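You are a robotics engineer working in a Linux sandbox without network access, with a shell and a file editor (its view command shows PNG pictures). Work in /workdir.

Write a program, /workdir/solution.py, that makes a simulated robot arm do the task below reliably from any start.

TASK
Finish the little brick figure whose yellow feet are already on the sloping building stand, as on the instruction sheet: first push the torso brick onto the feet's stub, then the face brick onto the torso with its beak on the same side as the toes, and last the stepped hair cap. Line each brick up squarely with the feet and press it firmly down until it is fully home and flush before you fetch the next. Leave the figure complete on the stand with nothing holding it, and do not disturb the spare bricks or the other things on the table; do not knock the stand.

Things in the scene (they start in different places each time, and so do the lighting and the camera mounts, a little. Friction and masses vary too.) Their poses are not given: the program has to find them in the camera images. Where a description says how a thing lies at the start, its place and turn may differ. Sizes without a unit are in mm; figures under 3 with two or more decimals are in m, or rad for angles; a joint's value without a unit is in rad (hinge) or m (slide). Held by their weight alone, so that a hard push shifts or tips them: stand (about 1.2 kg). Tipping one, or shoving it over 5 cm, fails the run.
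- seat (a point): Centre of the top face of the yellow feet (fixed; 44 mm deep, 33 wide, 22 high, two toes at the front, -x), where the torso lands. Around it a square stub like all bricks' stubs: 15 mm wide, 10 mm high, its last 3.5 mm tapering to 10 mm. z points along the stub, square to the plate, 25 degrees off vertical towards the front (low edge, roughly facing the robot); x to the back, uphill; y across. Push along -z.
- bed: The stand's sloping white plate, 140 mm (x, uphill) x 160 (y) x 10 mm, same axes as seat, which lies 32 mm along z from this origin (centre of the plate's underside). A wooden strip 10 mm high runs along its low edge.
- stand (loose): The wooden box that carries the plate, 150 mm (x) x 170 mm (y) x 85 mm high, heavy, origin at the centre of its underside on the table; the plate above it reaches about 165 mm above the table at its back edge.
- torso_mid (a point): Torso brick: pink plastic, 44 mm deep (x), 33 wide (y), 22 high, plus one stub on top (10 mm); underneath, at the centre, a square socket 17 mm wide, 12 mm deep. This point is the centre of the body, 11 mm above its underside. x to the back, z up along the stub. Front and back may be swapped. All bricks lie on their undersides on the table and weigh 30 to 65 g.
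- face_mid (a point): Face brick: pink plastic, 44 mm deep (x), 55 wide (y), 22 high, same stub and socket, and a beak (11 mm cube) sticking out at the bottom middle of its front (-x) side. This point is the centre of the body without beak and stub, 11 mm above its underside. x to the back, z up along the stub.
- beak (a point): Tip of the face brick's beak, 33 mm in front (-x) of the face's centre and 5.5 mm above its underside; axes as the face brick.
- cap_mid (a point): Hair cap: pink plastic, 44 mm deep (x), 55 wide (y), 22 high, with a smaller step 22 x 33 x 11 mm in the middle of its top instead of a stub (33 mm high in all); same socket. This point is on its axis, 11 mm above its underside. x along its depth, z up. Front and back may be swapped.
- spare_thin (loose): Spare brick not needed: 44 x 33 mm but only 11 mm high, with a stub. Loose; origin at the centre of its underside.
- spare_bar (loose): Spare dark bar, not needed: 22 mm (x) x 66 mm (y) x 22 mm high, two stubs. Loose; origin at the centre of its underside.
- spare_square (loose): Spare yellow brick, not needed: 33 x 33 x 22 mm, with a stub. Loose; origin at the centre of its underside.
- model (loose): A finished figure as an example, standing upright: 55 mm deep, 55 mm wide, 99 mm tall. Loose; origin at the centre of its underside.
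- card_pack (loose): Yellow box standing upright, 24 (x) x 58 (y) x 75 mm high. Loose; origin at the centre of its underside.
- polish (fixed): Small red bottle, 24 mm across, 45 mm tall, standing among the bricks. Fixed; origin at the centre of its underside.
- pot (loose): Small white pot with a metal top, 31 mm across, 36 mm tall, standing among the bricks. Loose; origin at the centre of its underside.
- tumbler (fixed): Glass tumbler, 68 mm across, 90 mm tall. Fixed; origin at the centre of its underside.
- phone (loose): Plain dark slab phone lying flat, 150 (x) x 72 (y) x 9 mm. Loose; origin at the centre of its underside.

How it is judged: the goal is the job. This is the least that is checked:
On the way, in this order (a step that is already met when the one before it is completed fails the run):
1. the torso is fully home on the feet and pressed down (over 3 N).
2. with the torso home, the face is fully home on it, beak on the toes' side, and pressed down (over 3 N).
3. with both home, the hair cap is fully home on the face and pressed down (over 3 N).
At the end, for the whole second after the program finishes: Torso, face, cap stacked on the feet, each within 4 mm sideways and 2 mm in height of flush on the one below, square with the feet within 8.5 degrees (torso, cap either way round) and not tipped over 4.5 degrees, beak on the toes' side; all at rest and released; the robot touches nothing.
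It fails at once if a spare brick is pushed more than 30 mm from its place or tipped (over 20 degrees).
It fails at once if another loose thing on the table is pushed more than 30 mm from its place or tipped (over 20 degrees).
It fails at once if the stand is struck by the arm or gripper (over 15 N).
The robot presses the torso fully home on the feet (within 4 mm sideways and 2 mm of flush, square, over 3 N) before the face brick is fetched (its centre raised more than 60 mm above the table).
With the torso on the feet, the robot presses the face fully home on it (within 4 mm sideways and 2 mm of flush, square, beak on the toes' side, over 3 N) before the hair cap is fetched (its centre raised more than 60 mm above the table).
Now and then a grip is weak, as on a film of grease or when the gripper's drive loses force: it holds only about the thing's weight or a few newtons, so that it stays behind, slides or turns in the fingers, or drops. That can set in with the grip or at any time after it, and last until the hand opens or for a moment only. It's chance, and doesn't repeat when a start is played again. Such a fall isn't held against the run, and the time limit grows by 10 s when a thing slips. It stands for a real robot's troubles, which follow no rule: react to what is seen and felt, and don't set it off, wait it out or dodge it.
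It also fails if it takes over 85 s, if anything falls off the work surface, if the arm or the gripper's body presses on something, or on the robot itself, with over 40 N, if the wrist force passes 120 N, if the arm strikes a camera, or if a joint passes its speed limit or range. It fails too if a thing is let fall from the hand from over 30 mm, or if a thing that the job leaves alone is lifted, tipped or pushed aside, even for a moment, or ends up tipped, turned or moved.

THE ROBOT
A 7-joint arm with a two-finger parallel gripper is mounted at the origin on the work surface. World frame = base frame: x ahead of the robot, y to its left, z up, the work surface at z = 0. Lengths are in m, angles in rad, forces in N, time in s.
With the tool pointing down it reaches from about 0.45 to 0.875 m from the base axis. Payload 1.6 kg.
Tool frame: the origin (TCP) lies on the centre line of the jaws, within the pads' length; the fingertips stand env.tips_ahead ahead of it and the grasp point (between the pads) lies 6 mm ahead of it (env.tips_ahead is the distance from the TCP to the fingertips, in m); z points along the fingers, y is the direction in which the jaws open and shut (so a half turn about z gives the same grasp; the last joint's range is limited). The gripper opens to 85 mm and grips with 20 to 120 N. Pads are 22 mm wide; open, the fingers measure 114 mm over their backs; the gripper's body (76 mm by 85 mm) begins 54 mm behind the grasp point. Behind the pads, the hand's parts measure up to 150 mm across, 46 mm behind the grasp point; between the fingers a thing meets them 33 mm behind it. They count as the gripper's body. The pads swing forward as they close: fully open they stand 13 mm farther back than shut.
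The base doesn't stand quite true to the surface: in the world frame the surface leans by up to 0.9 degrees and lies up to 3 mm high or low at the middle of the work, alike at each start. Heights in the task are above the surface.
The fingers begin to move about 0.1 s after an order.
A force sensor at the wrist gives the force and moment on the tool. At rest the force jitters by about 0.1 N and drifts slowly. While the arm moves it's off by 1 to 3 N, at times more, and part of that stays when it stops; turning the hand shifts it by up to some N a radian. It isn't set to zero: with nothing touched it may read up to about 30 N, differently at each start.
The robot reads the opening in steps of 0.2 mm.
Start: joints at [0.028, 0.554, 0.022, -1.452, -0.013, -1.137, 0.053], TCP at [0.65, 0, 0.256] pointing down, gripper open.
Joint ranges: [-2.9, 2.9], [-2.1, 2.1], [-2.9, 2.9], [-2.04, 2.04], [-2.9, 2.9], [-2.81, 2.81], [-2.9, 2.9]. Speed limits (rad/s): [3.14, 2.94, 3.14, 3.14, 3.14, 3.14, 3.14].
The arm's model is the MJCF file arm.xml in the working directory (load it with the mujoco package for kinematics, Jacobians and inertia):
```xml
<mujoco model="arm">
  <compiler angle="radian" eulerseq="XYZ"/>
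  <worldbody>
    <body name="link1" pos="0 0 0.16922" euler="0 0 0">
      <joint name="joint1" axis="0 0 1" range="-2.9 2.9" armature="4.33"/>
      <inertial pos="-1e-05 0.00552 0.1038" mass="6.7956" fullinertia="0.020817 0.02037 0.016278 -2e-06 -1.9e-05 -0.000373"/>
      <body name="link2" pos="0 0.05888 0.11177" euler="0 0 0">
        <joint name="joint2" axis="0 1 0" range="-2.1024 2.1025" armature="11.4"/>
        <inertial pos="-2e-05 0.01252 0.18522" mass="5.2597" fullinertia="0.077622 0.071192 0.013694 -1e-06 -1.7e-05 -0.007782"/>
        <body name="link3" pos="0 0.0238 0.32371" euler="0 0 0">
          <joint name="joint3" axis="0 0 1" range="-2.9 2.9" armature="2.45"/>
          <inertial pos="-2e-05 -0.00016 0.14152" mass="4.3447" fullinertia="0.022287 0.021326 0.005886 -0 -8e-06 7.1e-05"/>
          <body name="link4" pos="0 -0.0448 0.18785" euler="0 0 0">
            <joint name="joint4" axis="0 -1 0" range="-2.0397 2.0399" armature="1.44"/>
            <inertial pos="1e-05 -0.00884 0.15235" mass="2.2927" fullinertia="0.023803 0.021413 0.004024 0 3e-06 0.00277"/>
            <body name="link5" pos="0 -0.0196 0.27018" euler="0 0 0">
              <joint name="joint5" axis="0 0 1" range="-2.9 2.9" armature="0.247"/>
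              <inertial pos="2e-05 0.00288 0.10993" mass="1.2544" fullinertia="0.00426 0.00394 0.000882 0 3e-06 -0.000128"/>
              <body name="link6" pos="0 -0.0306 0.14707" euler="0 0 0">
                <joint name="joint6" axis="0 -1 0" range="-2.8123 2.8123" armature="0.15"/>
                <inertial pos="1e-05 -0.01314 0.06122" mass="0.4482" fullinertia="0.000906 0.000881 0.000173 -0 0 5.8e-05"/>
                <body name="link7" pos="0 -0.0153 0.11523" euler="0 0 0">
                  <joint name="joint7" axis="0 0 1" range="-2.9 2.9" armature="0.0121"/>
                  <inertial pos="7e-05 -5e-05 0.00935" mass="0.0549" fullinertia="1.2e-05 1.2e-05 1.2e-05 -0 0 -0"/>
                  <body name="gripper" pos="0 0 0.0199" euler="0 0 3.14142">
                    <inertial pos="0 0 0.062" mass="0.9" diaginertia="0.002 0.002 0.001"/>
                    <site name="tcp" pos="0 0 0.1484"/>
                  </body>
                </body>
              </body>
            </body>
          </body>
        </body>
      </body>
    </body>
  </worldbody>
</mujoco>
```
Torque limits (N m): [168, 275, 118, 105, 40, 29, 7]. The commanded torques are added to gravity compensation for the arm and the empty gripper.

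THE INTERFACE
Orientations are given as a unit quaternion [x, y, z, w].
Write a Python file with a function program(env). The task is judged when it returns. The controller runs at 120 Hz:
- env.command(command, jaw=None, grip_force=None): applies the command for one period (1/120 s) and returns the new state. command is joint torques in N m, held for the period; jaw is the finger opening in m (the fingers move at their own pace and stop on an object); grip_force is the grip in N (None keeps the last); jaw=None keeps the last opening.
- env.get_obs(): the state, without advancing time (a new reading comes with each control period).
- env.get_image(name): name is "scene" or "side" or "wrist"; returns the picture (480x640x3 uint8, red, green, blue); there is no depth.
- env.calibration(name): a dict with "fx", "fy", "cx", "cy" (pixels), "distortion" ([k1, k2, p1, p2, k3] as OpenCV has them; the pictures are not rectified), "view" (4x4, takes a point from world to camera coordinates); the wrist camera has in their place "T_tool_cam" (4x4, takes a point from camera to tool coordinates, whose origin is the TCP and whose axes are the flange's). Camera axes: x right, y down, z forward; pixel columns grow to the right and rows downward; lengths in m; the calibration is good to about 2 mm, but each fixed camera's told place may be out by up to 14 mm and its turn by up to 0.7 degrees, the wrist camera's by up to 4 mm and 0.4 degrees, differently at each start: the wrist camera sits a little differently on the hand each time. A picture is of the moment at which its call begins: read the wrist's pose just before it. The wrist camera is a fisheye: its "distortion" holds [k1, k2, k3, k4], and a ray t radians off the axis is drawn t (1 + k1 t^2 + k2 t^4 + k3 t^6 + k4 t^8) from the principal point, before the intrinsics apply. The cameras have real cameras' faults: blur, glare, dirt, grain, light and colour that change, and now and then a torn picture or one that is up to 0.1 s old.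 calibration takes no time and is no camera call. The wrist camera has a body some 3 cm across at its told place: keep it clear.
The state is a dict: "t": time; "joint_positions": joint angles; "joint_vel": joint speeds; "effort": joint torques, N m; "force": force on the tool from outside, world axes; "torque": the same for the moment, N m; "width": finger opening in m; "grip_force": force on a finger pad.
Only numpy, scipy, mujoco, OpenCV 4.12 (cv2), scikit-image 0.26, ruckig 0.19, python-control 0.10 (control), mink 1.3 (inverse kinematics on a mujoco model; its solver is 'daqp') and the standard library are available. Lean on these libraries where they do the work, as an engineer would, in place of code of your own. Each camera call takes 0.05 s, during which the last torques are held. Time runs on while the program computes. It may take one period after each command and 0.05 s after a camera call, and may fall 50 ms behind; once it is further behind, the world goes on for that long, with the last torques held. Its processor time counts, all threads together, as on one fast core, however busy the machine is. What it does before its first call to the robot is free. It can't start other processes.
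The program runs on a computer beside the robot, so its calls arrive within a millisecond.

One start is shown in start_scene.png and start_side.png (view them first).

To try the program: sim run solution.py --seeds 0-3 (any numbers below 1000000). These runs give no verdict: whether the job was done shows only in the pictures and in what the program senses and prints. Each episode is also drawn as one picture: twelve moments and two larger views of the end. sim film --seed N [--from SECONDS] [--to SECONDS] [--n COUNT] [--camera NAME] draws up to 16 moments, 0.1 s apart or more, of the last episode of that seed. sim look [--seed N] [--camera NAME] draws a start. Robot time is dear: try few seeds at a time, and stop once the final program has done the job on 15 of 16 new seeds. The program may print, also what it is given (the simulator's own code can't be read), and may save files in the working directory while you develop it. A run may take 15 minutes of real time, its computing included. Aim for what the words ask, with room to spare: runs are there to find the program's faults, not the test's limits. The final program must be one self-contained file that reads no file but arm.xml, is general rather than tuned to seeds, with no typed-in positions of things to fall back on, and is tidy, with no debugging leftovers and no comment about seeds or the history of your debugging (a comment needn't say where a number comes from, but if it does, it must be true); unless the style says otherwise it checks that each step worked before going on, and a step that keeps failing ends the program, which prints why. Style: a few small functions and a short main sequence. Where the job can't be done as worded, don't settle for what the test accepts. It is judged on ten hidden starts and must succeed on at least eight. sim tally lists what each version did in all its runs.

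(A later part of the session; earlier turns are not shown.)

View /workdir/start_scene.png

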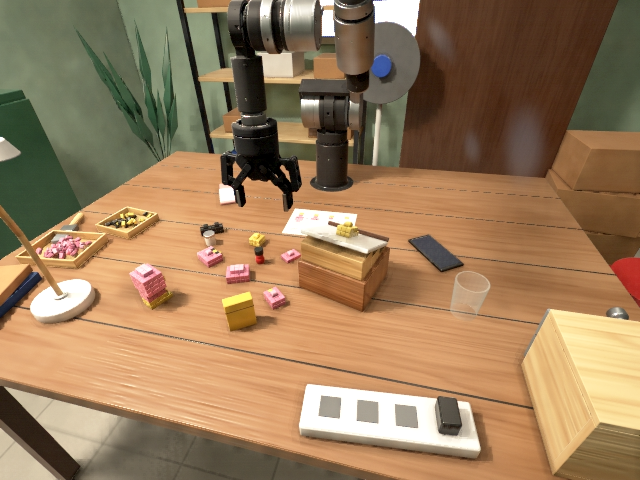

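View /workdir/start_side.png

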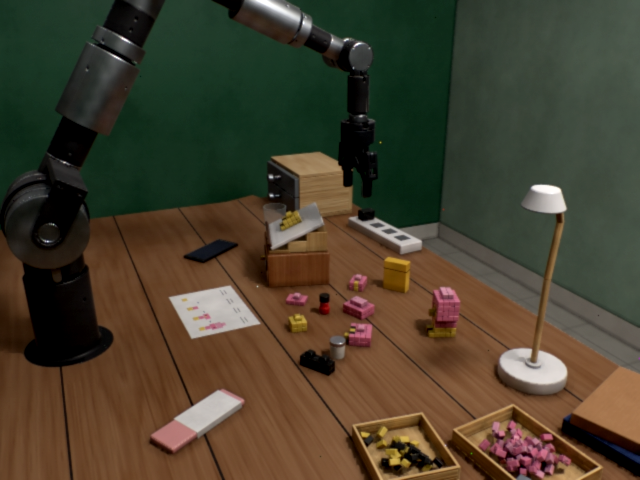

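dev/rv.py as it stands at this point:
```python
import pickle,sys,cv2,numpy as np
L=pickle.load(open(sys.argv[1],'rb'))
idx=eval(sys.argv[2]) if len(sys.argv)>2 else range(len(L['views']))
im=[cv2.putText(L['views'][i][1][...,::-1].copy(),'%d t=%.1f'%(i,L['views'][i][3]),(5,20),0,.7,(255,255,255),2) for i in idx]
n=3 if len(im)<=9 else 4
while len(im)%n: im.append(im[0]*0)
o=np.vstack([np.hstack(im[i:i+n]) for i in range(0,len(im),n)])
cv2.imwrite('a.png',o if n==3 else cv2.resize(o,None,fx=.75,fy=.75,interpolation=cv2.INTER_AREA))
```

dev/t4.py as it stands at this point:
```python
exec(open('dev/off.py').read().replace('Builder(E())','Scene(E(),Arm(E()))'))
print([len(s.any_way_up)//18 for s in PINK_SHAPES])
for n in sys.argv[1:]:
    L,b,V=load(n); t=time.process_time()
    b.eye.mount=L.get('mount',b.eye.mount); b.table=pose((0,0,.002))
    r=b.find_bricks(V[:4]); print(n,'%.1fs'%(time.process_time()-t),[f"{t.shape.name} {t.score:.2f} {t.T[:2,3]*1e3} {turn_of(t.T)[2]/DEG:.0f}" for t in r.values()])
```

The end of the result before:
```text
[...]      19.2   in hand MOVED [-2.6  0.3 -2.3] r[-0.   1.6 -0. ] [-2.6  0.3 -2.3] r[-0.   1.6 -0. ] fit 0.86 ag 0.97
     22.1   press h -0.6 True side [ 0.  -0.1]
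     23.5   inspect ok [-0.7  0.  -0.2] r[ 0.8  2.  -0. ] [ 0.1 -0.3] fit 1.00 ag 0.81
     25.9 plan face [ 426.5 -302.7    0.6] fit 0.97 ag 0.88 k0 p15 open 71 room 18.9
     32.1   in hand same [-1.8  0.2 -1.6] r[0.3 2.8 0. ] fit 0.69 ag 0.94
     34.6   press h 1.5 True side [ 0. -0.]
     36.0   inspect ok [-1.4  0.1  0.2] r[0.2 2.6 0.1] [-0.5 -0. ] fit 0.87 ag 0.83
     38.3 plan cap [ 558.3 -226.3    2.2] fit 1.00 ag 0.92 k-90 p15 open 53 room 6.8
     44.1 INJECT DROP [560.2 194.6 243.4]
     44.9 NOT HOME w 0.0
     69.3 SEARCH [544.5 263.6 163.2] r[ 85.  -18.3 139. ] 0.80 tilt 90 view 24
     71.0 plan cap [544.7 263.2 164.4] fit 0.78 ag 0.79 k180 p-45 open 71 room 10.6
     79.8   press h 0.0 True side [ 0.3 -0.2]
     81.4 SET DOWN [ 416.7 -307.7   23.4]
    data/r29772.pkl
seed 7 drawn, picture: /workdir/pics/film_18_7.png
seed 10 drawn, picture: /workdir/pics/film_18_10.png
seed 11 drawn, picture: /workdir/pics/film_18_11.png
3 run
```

```bash
cd /workdir; python dev/rv.py data/r17726.pkl "range(7,len(L['views']))"; mv a.png b.png; python dev/rv.py data/r29772.pkl "range(13,len(L['views']))"
```

View /workdir/b.png

View /workdir/a.png

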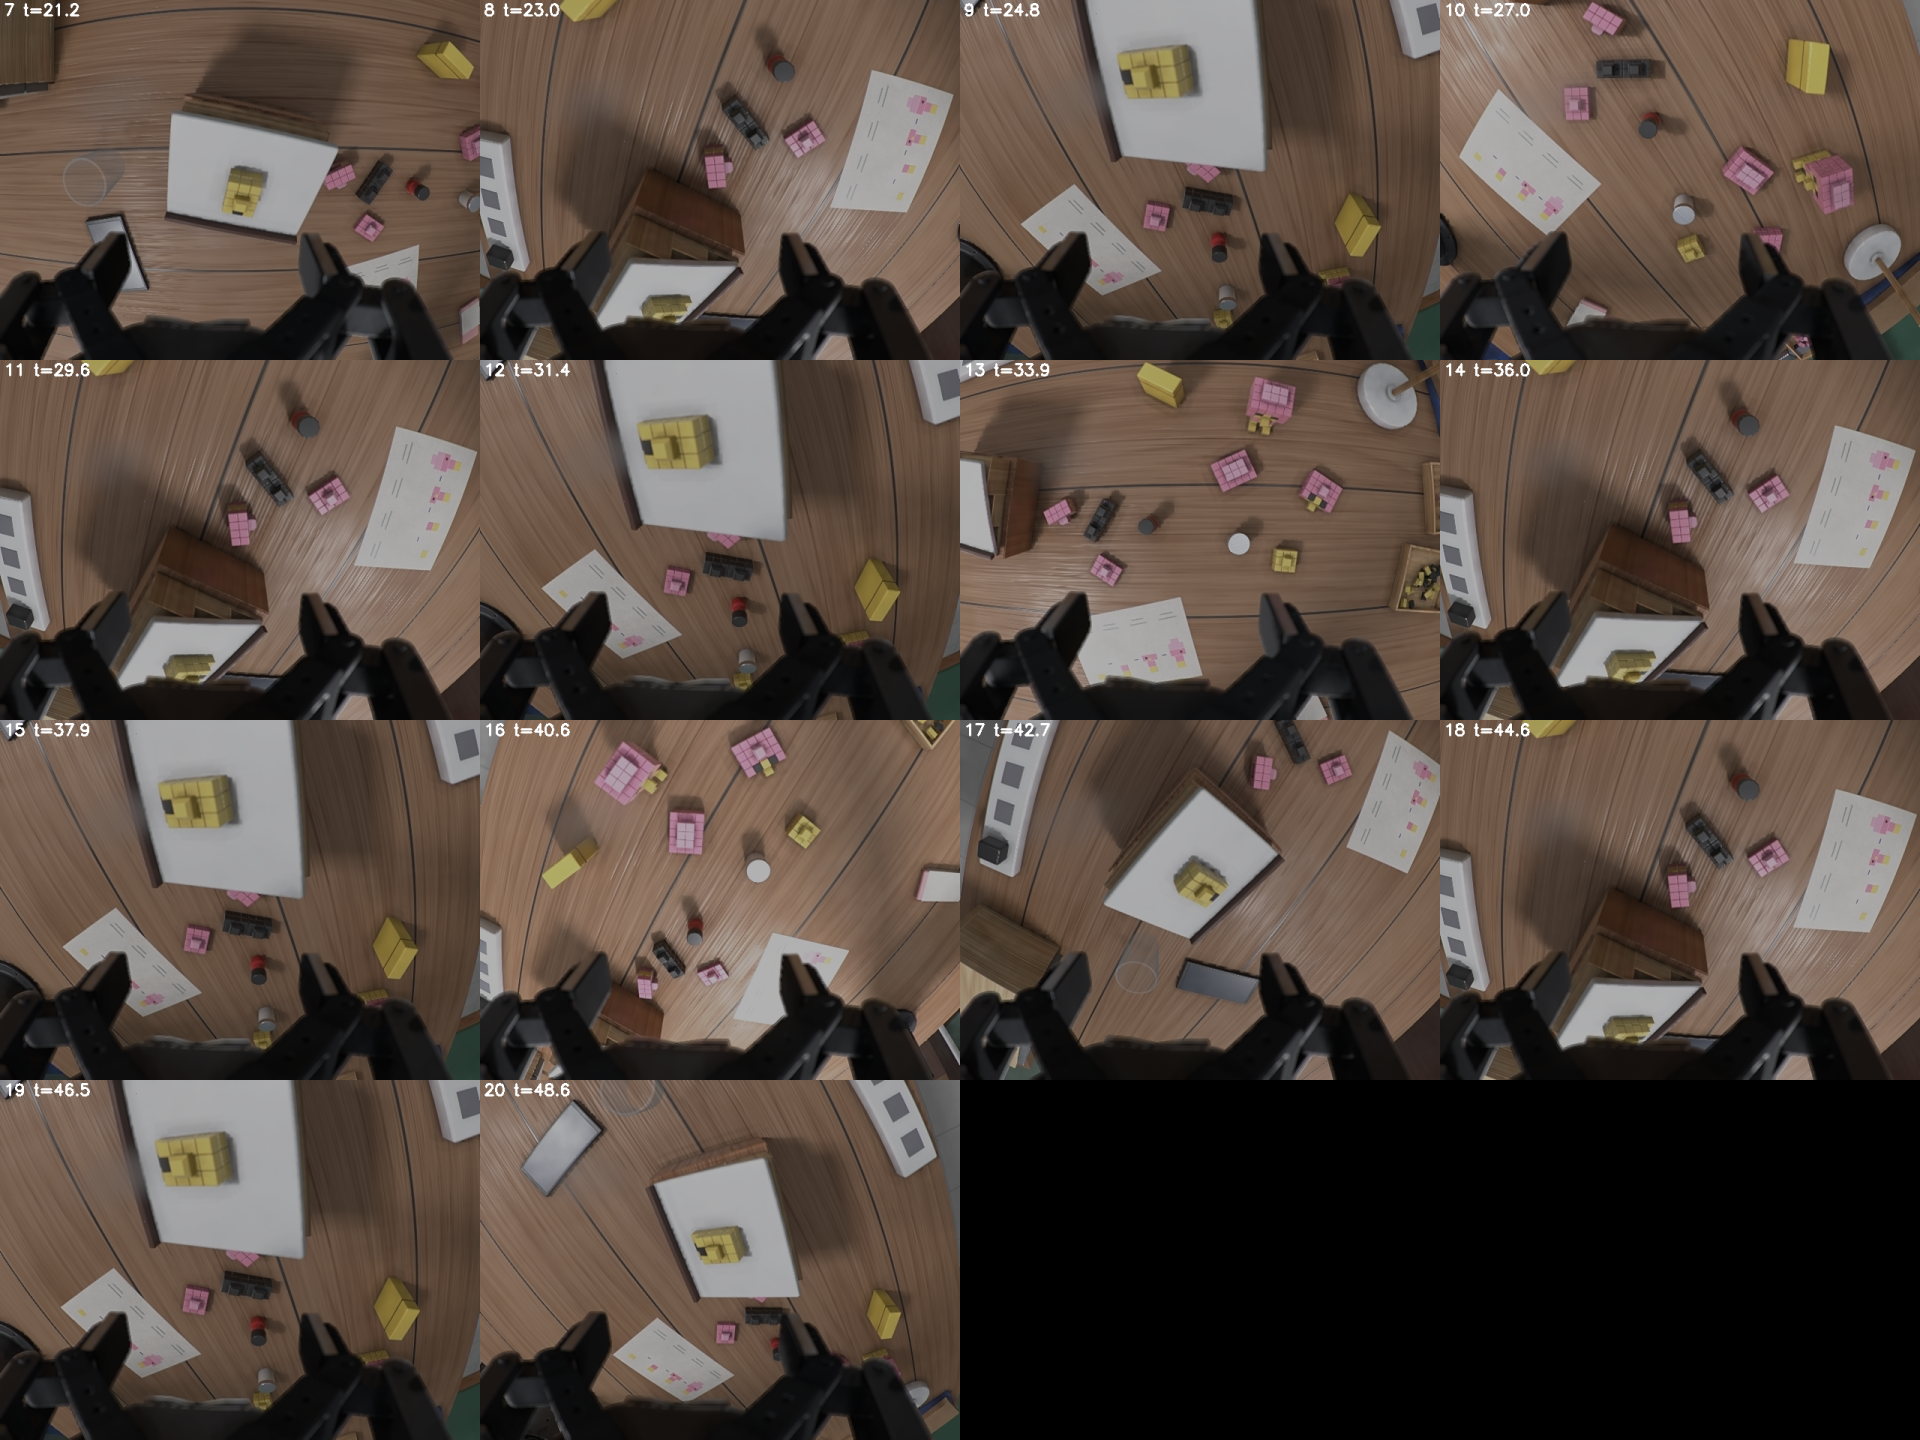

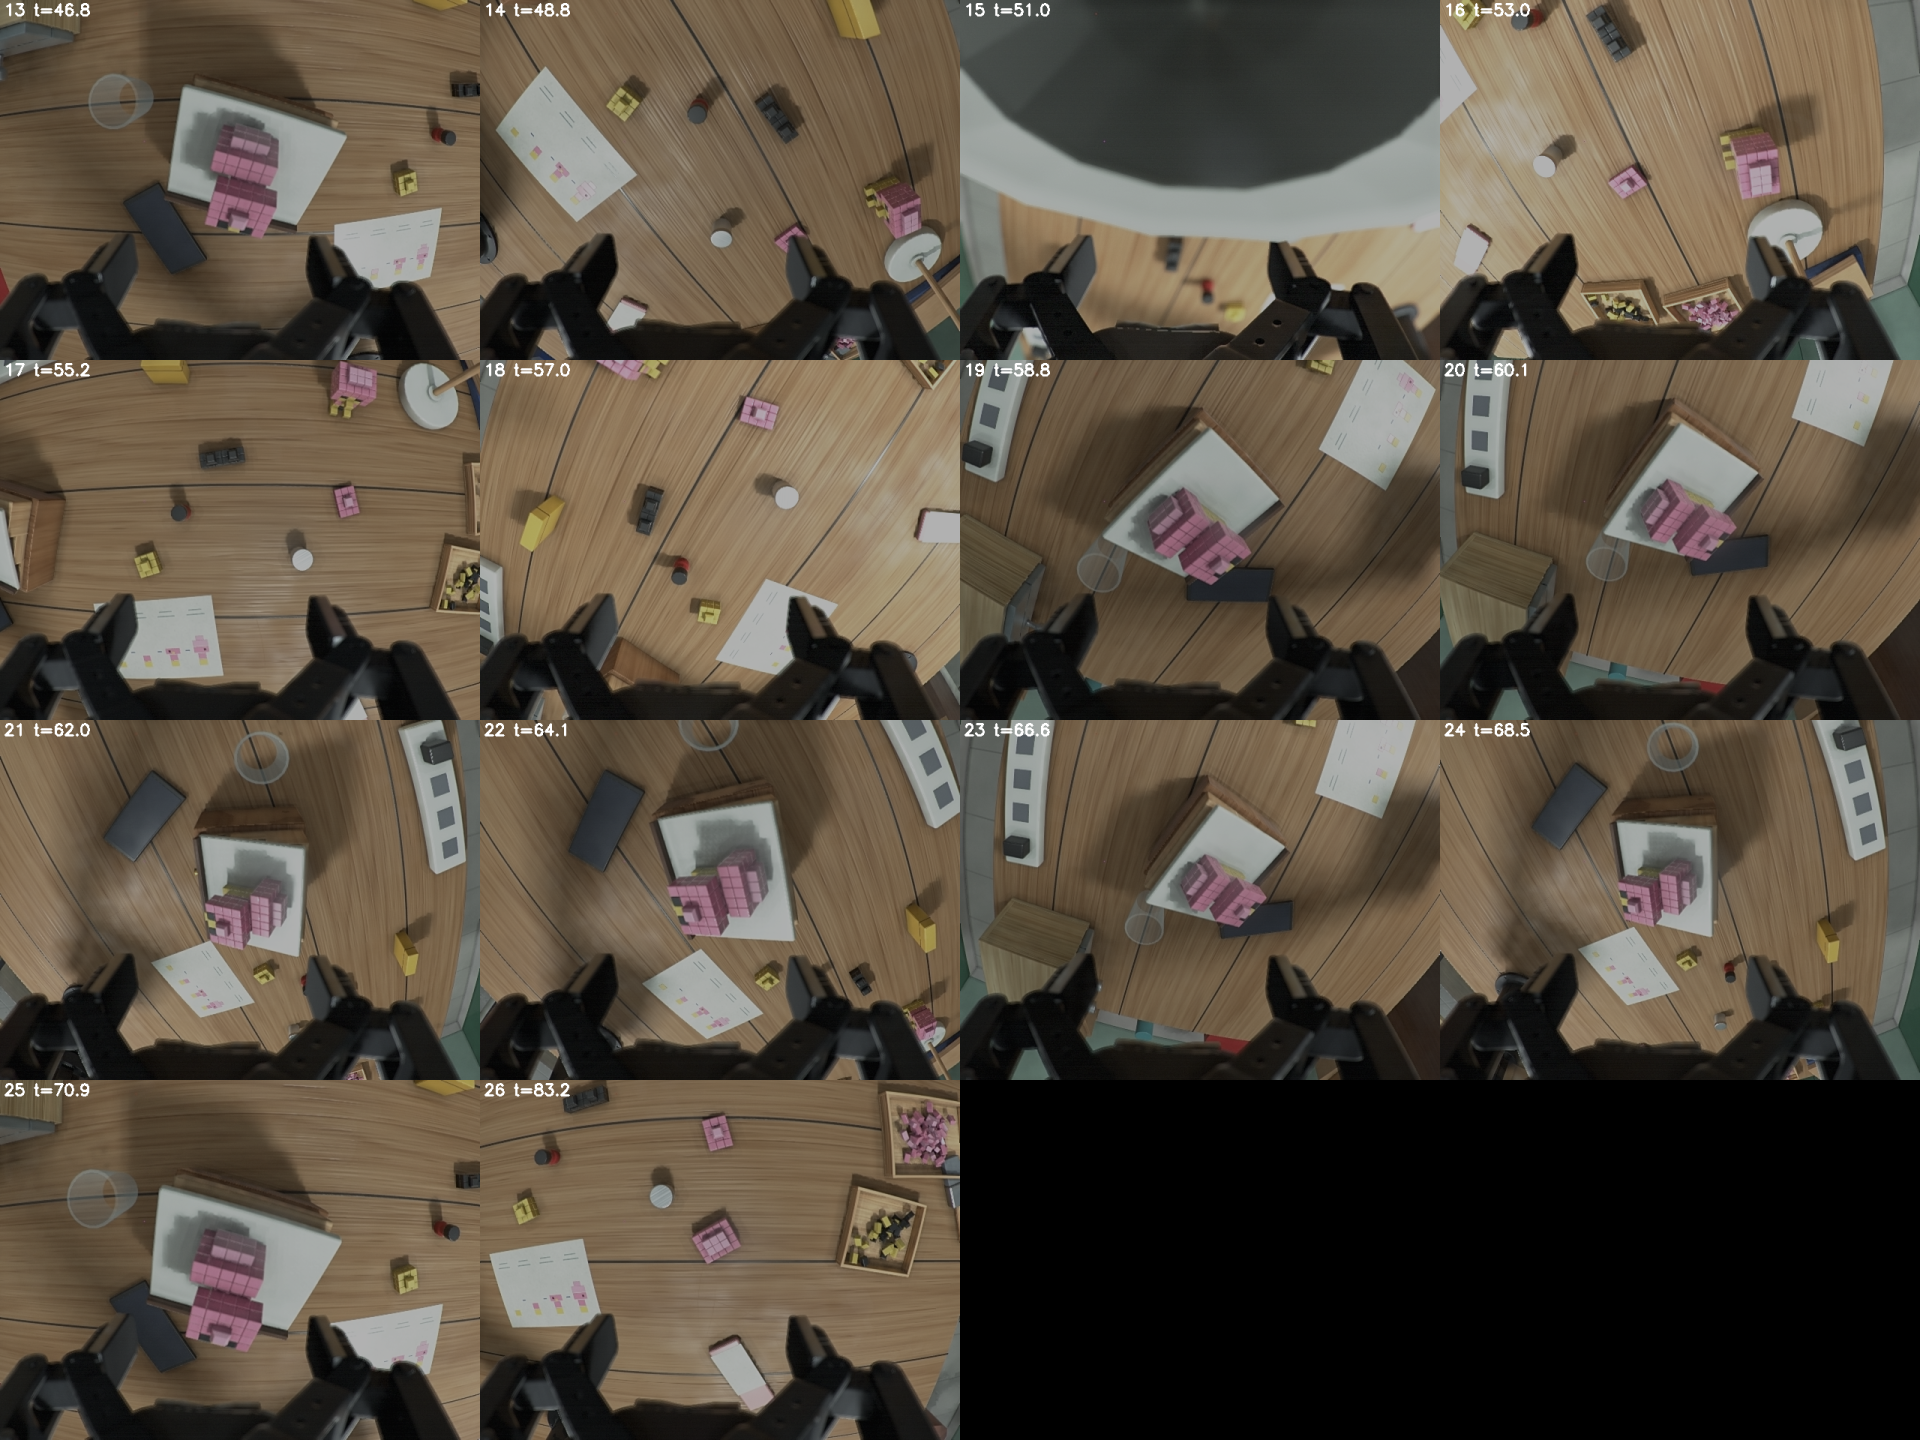

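```bash
cd /workdir; for s in 1 5 7 10 11 20 21 22 23; do sim look --seed $s --camera side >/dev/null; done; python - <<'E'
import cv2,numpy as np,glob
fs=sorted(glob.glob('pics/look_*.png'),key=lambda f:int(f[10:-4]))[-9:]
im=[cv2.imread(f) for f in fs]; cv2.imwrite('a.png',np.vstack([np.hstack(im[i:i+3]) for i in (0,3,6)]))
A=np.array([[-0.2842,0.9587,0.0104,0.0862],[0.5938,0.1846,-0.7832,-0.2618],[-0.7528,-0.2164,-0.6217,1.2735]]);Ka=np.array([[336.7,0,319.5],[0,336.7,239.5],[0,0,1]])
B=np.array([[0.9145,-0.4043,0.0124,-0.5073],[-0.1266,-0.3152,-0.9405,0.1982],[0.3842,0.8586,-0.3395,1.2253]]);Kb=np.array([[610.9,0,317.4],[0,610.7,242.1],[0,0,1]])
for a,b in (((-3,149),(544,199)),((62,298),(532,366)),((149,280),(446,305))):
    X=cv2.triangulatePoints(Ka@A,Kb@B,np.array(a,float),np.array(b,float)).ravel();X=X/X[3]; p=Ka@A@X;q=Kb@B@X;print(X,p/p[2],q/q[2])
E
cat > dev/t7.py <<'E'
exec(open('dev/off.py').read())
for n in sys.argv[1:]:
    L,b,V=load(n); e=b.eye; e.mount=L['mount']; views=V[:6]
    T=[Thing(FEET,L['feet'],L['table'])]+[Thing(S[k],v,L['table']) for k,v in L['bricks'].items()]
    print(n,(e.mount-e.told)[:3,3]*1e3,np.array([t.T[2,3] for t in T])*1e3)
    tr=[(v,i,e.trace(v,t,2*MM)) for v in views for i,t in enumerate(T)]; tr=[x for x in tr if len(x[2])]; rows=np.vstack([r for *_,r in tr]); K0=e.K.copy(); D0=e.D.copy()
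    for intr in (0,1):
        def f(x):
            m=e.told@pose(x[:3]*2.5e-3,x[3:6]*.3*DEG); e.K=K0.copy(); e.K[0,0]*=1+x[6]*.005*intr; e.K[1,1]*=1+x[6]*.005*intr; e.K[:2,2]+=x[7:9]*2*intr; e.D=D0+[x[9]*.01*intr,0,0,0]
            TT=[pose(x[10+4*i:13+4*i]*8e-3)@t.T@yawed(x[13+4*i]*.1) for i,t in enumerate(T)]
            p=np.vstack([apply(inv(v.tool@m)@TT[i],r[:,:3]) for v,i,r in tr]); f.o=(m,TT)
            return np.r_[((e.pixels(p)*rows[:,3:5]).sum(1)-rows[:,5])*rows[:,6]*2,x]
        r=least_squares(f,np.zeros(10+4*len(T)),loss='soft_l1',f_scale=.7); f(r.x)
        print('   ',(f.o[0]-e.told)[:3,3]*1e3,r.x[3:6]*3,np.array([t[2,3] for t in f.o[1]])*1e3,'cost %.0f/%d'%(r.cost,len(rows)),r.x[6:10]*[.5,2,2,1]*intr)
E
python dev/t7.py 55390 17726 29772 2390 97537
```

View /workdir/a.png

```text
[ 0.76035544 -0.45519506  0.33724415  1.        ] [ -1.69733622 149.06202478   1.        ] [544.50973773 198.79926675   1.        ]
[ 0.80454309 -0.44572129  0.00457783  1.        ] [ 67.58055653 297.01581509   1.        ] [534.48807831 365.56729495   1.        ]
[ 0.73789001 -0.25330268  0.05667336  1.        ] [152.53698474 278.39814081   1.        ] [447.35952361 305.14589203   1.        ]
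55390 [0.3 0.7 1.6] [134.1   1.5   0.9   3.2   2.4]
    [0.2 0.6 1.5] [ 3.  -1.4  2. ] [134.5   1.4   1.1   3.3   2.8] cost 110/934 [-0.  0.  0.  0.]
    [ 0.5  0.7 -0.5] [ 1.6 -1.7  2.1] [135.1   1.3   0.8   3.5   2.6] cost 107/934 [ 0.3 -0.1  1.2  0.2]
17726 [ 3.3  0.9 -0.4] [132.6   1.    2.3   1.5   2.9]
    [ 3.4  1.  -0.4] [0.1 2.  1.7] [132.5   1.    2.3   1.4   2.8] cost 130/1163 [ 0. -0.  0.  0.]
    [ 3.7  0.9 -1.3] [-0.7  0.3  1.7] [132.5   1.    2.2   1.5   2.7] cost 129/1163 [ 0.2 -1.3  0.5 -0.1]
29772 [ 3.7 -1.6  0.1] [133.8   3.3   2.2   1.7   0.6]
    [ 3.6 -1.5 -0.1] [ 1.1 -2.8 -1. ] [134.1   3.3   2.2   1.8   0.6] cost 133/1001 [-0.  0. -0.  0.]
    [ 3.8 -1.6 -1.3] [ 0.5 -0.7 -0.8] [134.5   3.5   2.2   1.8   0.5] cost 131/1001 [0.1 1.4 0.6 0.3]
2390 [1.4 0.6 2. ] [134.    0.7   2.9   1.5   2.4]
    [1.4 0.7 2. ] [ 1.1 -1.4 -2.1] [134.1   0.7   2.9   1.6   2.4] cost 160/1070 [ 0.  0. -0. -0.]
    [1.6 0.5 0.9] [ 0.5 -2.  -2. ] [134.3   0.5   2.8   1.7   2.5] cost 157/1070 [ 0.1 -0.6  0.4  0.3]
97537 [ 1.4 -2.7  2.5] [134.6   2.2   1.3   1.1   2.8]
    [ 1.4 -2.7  2.6] [-2.4 -0.3 -0.1] [134.4   2.1   1.2   1.1   2.8] cost 124/1230 [ 0.  0. -0. -0.]
    [ 1.6 -2.7  1.7] [-3.9 -1.1 -0. ] [134.6   2.    1.2   1.    2.8] cost 121/1230 [ 0.2 -0.6  1.2  0.1]
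```

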